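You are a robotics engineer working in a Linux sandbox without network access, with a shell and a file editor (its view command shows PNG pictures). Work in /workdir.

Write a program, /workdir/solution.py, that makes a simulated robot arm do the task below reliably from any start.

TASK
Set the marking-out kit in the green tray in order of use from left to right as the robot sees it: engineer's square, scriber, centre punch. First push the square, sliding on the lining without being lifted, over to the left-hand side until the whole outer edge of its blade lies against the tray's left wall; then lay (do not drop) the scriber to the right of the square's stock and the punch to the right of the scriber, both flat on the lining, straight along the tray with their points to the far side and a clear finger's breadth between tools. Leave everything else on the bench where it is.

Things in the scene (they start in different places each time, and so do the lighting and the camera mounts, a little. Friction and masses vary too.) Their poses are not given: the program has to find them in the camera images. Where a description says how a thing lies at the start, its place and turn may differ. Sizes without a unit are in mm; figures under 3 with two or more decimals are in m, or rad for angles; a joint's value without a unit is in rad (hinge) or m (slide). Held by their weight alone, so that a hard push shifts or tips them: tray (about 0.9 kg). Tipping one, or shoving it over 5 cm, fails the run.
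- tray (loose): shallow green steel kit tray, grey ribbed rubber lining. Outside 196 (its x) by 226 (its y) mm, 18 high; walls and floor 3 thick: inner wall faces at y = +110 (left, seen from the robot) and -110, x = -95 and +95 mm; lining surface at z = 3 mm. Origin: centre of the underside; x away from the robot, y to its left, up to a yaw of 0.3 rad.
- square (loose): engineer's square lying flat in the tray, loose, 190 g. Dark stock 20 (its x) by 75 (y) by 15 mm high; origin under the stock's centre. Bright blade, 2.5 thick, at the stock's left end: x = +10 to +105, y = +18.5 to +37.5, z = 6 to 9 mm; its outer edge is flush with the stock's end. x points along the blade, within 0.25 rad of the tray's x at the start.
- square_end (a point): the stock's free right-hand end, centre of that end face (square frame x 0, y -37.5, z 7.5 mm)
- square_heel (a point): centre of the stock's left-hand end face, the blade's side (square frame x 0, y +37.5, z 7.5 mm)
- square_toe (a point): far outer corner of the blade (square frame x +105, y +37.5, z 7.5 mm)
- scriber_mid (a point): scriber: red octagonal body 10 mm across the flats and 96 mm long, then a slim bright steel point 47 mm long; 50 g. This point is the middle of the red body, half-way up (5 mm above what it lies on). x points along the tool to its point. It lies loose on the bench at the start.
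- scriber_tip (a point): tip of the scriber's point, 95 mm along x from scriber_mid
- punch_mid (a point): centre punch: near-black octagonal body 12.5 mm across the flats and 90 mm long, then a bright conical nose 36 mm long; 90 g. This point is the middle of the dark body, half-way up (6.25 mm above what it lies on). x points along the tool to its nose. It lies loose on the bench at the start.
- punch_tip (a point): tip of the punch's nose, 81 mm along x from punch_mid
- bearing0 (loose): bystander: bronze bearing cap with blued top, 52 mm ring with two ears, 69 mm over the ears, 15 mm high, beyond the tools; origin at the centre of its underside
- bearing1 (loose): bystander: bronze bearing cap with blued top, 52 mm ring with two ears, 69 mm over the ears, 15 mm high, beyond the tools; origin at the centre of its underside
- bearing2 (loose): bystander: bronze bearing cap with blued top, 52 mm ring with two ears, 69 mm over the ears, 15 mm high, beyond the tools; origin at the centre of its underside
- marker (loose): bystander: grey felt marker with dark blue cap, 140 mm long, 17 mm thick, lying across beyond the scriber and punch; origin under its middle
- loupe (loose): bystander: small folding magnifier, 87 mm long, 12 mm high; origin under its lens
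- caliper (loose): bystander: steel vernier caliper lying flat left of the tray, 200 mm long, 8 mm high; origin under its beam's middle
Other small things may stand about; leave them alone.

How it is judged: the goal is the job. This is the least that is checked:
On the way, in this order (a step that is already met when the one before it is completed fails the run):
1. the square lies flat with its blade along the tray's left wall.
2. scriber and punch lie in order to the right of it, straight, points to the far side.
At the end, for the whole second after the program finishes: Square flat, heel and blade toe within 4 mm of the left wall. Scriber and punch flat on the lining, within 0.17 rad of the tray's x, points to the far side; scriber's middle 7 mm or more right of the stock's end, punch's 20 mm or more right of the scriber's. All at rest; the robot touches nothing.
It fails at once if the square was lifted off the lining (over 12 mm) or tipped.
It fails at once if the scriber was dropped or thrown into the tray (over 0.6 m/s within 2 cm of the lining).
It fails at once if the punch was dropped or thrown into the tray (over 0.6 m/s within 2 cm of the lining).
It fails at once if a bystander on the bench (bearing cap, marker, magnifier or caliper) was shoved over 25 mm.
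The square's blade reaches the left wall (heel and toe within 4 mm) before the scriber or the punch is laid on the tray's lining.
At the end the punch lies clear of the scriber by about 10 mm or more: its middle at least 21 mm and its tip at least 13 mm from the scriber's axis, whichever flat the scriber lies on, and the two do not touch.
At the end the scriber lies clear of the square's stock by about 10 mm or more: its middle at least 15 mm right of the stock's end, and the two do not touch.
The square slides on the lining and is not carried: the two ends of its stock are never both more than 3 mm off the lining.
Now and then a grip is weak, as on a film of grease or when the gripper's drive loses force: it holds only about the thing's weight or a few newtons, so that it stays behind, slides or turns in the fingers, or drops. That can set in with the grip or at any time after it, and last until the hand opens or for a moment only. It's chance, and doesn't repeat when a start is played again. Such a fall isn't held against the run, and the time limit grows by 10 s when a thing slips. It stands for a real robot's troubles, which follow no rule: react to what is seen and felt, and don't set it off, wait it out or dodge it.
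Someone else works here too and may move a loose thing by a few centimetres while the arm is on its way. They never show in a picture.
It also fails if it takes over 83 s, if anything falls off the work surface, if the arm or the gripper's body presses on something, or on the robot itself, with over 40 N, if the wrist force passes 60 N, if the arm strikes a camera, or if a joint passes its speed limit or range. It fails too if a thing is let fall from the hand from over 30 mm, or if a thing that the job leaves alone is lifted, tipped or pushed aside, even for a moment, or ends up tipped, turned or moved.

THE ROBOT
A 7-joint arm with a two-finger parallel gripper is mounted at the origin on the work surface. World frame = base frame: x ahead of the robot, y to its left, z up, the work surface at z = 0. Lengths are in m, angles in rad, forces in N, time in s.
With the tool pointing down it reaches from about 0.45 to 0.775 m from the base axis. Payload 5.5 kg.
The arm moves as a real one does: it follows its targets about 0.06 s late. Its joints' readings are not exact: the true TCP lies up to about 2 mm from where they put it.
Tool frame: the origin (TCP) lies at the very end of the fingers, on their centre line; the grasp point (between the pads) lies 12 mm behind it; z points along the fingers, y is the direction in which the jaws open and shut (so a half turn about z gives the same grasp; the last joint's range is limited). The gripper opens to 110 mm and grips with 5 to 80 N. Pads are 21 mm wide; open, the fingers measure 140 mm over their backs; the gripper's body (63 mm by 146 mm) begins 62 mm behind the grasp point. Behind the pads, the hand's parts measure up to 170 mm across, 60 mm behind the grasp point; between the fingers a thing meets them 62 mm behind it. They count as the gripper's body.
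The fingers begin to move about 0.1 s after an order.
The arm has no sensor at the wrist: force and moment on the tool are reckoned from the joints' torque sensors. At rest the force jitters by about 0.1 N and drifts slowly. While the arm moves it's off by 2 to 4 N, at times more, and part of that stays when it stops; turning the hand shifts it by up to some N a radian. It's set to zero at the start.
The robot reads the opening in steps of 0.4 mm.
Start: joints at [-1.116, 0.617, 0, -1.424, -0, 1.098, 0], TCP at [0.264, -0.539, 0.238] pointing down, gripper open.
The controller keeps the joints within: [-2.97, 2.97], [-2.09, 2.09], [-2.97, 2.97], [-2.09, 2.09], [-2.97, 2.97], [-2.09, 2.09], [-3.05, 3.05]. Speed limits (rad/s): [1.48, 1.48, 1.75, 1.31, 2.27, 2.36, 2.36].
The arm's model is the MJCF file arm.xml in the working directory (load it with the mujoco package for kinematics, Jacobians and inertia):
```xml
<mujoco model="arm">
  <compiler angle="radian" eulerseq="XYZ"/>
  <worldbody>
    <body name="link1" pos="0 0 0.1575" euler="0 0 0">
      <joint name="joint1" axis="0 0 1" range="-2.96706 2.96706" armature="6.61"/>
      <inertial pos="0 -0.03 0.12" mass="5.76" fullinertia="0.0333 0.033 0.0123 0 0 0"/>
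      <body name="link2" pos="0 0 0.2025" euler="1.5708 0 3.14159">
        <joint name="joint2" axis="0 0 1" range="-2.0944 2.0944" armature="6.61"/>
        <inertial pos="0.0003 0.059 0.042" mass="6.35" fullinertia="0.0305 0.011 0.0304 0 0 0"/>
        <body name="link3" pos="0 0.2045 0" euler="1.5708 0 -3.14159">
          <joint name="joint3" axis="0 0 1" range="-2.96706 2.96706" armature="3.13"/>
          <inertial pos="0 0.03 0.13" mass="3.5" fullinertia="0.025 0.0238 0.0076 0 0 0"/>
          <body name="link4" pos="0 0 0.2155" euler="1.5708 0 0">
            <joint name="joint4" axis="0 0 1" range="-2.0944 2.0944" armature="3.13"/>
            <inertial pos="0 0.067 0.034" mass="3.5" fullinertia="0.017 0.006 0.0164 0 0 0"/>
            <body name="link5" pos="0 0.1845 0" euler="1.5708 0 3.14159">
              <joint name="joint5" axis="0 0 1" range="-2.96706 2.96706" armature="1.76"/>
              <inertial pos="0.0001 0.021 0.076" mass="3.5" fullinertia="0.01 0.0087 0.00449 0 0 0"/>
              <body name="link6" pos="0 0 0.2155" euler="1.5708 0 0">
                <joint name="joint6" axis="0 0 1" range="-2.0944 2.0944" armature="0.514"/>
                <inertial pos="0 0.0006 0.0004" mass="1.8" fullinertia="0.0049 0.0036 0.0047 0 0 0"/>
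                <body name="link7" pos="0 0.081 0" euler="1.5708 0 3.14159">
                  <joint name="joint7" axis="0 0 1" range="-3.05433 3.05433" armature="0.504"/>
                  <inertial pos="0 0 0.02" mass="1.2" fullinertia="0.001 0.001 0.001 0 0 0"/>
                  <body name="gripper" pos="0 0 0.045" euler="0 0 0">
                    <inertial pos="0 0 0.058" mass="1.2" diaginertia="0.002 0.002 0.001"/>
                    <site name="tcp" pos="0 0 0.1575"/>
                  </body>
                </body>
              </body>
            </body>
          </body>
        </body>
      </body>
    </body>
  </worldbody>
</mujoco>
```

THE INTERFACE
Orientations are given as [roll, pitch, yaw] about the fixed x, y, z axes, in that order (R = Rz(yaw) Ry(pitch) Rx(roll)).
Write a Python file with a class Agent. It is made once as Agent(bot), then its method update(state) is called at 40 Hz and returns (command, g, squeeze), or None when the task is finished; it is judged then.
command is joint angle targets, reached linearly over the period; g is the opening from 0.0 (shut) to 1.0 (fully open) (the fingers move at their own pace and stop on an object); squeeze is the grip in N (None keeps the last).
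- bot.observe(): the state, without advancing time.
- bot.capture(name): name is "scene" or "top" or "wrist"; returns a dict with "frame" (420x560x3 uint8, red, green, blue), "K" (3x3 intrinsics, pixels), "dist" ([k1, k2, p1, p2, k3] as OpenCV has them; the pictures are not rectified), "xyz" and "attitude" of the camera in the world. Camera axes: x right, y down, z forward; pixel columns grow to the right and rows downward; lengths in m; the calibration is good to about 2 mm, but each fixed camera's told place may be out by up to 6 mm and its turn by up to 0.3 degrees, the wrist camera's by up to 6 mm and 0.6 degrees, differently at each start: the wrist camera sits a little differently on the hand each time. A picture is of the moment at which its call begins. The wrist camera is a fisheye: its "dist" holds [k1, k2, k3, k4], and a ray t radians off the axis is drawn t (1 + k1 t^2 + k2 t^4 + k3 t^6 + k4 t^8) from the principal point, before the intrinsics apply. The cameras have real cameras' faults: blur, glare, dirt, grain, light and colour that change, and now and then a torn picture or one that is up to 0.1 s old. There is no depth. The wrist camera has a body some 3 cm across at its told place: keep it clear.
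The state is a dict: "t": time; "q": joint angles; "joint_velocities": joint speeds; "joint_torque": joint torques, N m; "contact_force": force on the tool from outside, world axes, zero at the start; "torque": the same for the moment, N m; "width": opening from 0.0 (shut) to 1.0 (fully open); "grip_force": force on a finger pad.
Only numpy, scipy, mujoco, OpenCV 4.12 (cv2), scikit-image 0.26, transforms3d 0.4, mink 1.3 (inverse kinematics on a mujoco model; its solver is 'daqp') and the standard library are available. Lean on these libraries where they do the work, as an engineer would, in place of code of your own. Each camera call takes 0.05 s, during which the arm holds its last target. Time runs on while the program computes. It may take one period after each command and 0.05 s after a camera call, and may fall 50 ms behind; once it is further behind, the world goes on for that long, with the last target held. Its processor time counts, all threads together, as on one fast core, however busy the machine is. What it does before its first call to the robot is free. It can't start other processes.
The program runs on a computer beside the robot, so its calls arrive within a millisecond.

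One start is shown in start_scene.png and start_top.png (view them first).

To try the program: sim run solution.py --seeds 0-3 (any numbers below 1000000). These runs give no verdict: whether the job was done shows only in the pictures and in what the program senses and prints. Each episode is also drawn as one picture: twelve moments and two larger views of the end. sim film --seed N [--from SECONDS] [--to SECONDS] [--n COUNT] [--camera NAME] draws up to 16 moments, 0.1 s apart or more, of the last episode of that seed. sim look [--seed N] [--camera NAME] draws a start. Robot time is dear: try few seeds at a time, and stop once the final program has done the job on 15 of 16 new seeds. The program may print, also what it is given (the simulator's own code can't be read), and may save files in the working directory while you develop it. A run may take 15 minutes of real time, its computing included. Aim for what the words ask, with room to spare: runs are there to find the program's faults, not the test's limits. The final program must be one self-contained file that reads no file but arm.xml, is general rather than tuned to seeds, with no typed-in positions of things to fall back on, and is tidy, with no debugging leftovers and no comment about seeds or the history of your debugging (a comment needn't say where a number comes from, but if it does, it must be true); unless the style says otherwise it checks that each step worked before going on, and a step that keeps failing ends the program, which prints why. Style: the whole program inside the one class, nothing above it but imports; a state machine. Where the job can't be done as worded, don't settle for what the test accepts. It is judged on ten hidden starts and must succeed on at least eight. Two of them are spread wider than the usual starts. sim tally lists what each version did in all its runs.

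View /workdir/start_scene.png

View /workdir/start_top.png

```bash
cd /workdir; ls -la; sim --help; cat arm.xml | head -5; nproc; python -V
```

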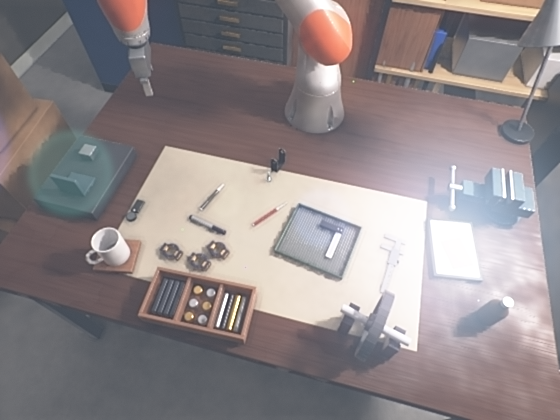

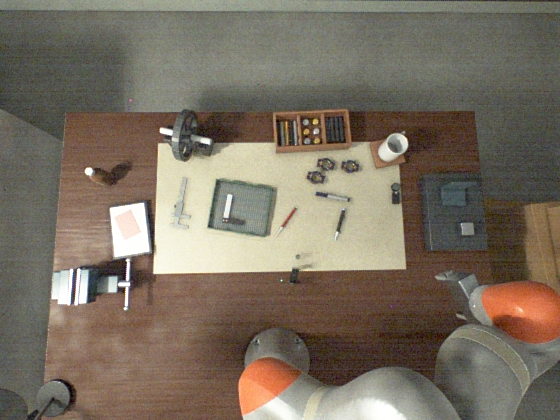

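```text
total 688
drwxr-xr-x  3 agent agent   4096 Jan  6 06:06 .
drwxr-xr-x 23 root  root    4096 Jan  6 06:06 ..
-rw-r--r--  1 agent agent   2241 Jan  1  1970 arm.xml
drwxr-xr-x  2 agent agent   4096 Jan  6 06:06 pics
-rw-r--r--  1 agent agent 276008 Jan  1  1970 start_scene.png
-rw-r--r--  1 agent agent 409297 Jan  1  1970 start_top.png
usage: sim [-h] {run,look,film,tally} ...

positional arguments:
  {run,look,film,tally}

options:
  -h, --help            show this help message and exit
<mujoco model="arm">
  <compiler angle="radian" eulerseq="XYZ"/>
  <worldbody>
    <body name="link1" pos="0 0 0.1575" euler="0 0 0">
      <joint name="joint1" axis="0 0 1" range="-2.96706 2.96706" armature="6.61"/>
4
Python 3.13.15
```

```bash
cd /workdir; for c in run look film tally; do sim $c --help; done; ls pics; sim look --seed 1 --camera wrist; sim look --seed 1
```

```text
usage: sim run [-h] [--seeds SEEDS] [--film] program

positional arguments:
  program

options:
  -h, --help     show this help message and exit
  --seeds SEEDS
  --film
usage: sim look [-h] [--seed SEED] [--camera CAMERA]

options:
  -h, --help       show this help message and exit
  --seed SEED
  --camera CAMERA
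usage: sim film [-h] [--seed SEED] [--from START] [--to STOP] [--n N]
                [--camera CAMERA]

options:
  -h, --help       show this help message and exit
  --seed SEED
  --from START
  --to STOP
  --n N
  --camera CAMERA
usage: sim tally [-h] [program]

positional arguments:
  program

options:
  -h, --help  show this help message and exit
picture: /workdir/pics/look_1.png
picture: /workdir/pics/look_2.png
```

View /workdir/pics/look_1.png

View /workdir/pics/look_2.png

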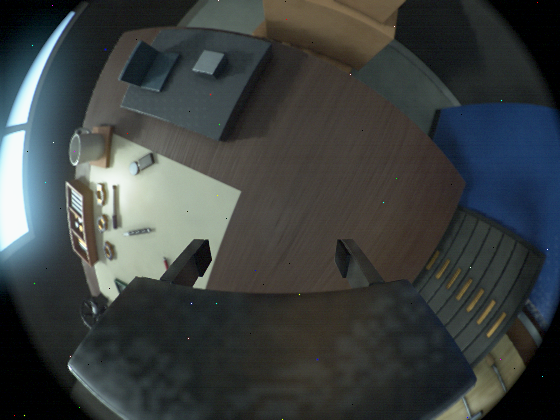

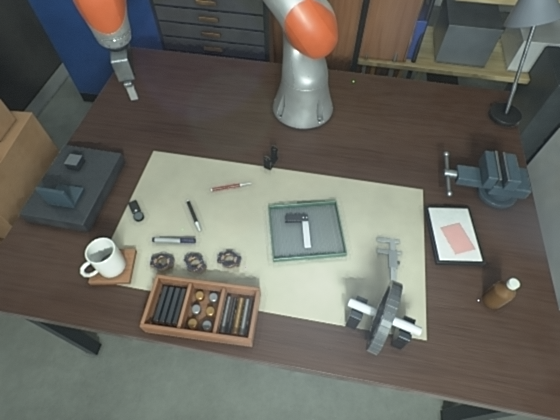

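```bash
cd /workdir; mkdir -p dev data; for s in 2 3 4 5 6 7 8 9 10 11 12 13; do sim look --seed $s --camera top; done
cat > dev/probe0.py <<'E'
import numpy as np, pickle, time
class Agent:
    def __init__(s, bot):
        s.bot=bot
        out={}
        for n in ['scene','top','wrist']:
            c=bot.capture(n); out[n]=c
            print(n,{k:v for k,v in c.items() if k!='frame'})
        print(bot.observe())
        out['state']=bot.observe()
        pickle.dump(out,open('data/p0.pkl','wb'))
    def update(s,st): return None
E
sim run dev/probe0.py --seeds 0; ls pics data
```

```text
picture: /workdir/pics/look_3.png
picture: /workdir/pics/look_4.png
picture: /workdir/pics/look_5.png
picture: /workdir/pics/look_6.png
picture: /workdir/pics/look_7.png
picture: /workdir/pics/look_8.png
picture: /workdir/pics/look_9.png
picture: /workdir/pics/look_10.png
picture: /workdir/pics/look_11.png
picture: /workdir/pics/look_12.png
picture: /workdir/pics/look_13.png
picture: /workdir/pics/look_14.png
seed 0: ran (1.45 s)
  peaks (forces smoothed over 0.04 s; joint_speed as a share of its limit): {'wrist_N': 0.02, 'joint_speed': 0.0}
  printed:
    scene {'K': array([[384.80166667,   0.        , 279.5       ],
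           [  0.        , 384.80166667, 209.5       ],
           [  0.        ,   0.        ,   1.        ]]), 'dist': array([-0.05,  0.06,  0.  ,  0.  ,  0.  ]), 'xyz': array([1.18872886, 0.13896977, 1.10519548]), 'attitude': array([-2.57410211, -0.006413  ,  1.79469324])}
    top {'K': array([[305.67833333,   0.        , 282.895     ],
           [  0.        , 305.67833333, 212.98833333],
           [  0.        ,   0.        ,   1.        ]]), 'dist': array([0., 0., 0., 0., 0.]), 'xyz': array([ 0.40294808, -0.01947045,  1.17424085]), 'attitude': array([-3.02343809e+00, -1.94885860e-03, -1.57813214e+00])}
    wrist {'K': array([[186.375 ,   0.    , 279.5   ],
           [  0.    , 186.4625, 209.5   ],
           [  0.    ,   0.    ,   1.    ]]), 'dist': array([-0.0129, -0.0052,  0.    ,  0.    ]), 'xyz': array([ 0.29632085, -0.60874357,  0.37468269]), 'attitude': array([ 2.83698208e+00,  6.40157059e-05, -2.68720223e+00])}
    {'t': 0.15, 'q': array([-1.11599845e+00,  6.17300244e-01, -2.68154022e-07, -1.42439856e+00,
           -1.51898949e-06,  1.09829877e+00,  3.22402666e-07]), 'joint_velocities': array([-0.00043894,  0.00019499, -0.00013479,  0.00039628,  0.00016556,
            0.00054154, -0.00033331]), 'joint_torque': array([ 6.73916927e-04, -6.00510879e+01, -4.82238781e-01,  2.47109893e+01,
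           -6.25528982e-01, -8.14762369e-03,  2.02549793e-03]), 'contact_force': array([-0.00631845,  0.02745377, -0.02363928]), 'torque': array([ 0.00577143,  0.00232842, -0.00049855]), 'grip_force': 0.0, 'width': 1.0015203619909503}
1 run
data:
p0.pkl

pics:
look_1.png
look_10.png
look_11.png
look_12.png
look_13.png
look_14.png
look_2.png
look_3.png
look_4.png
look_5.png
look_6.png
look_7.png
look_8.png
look_9.png
```

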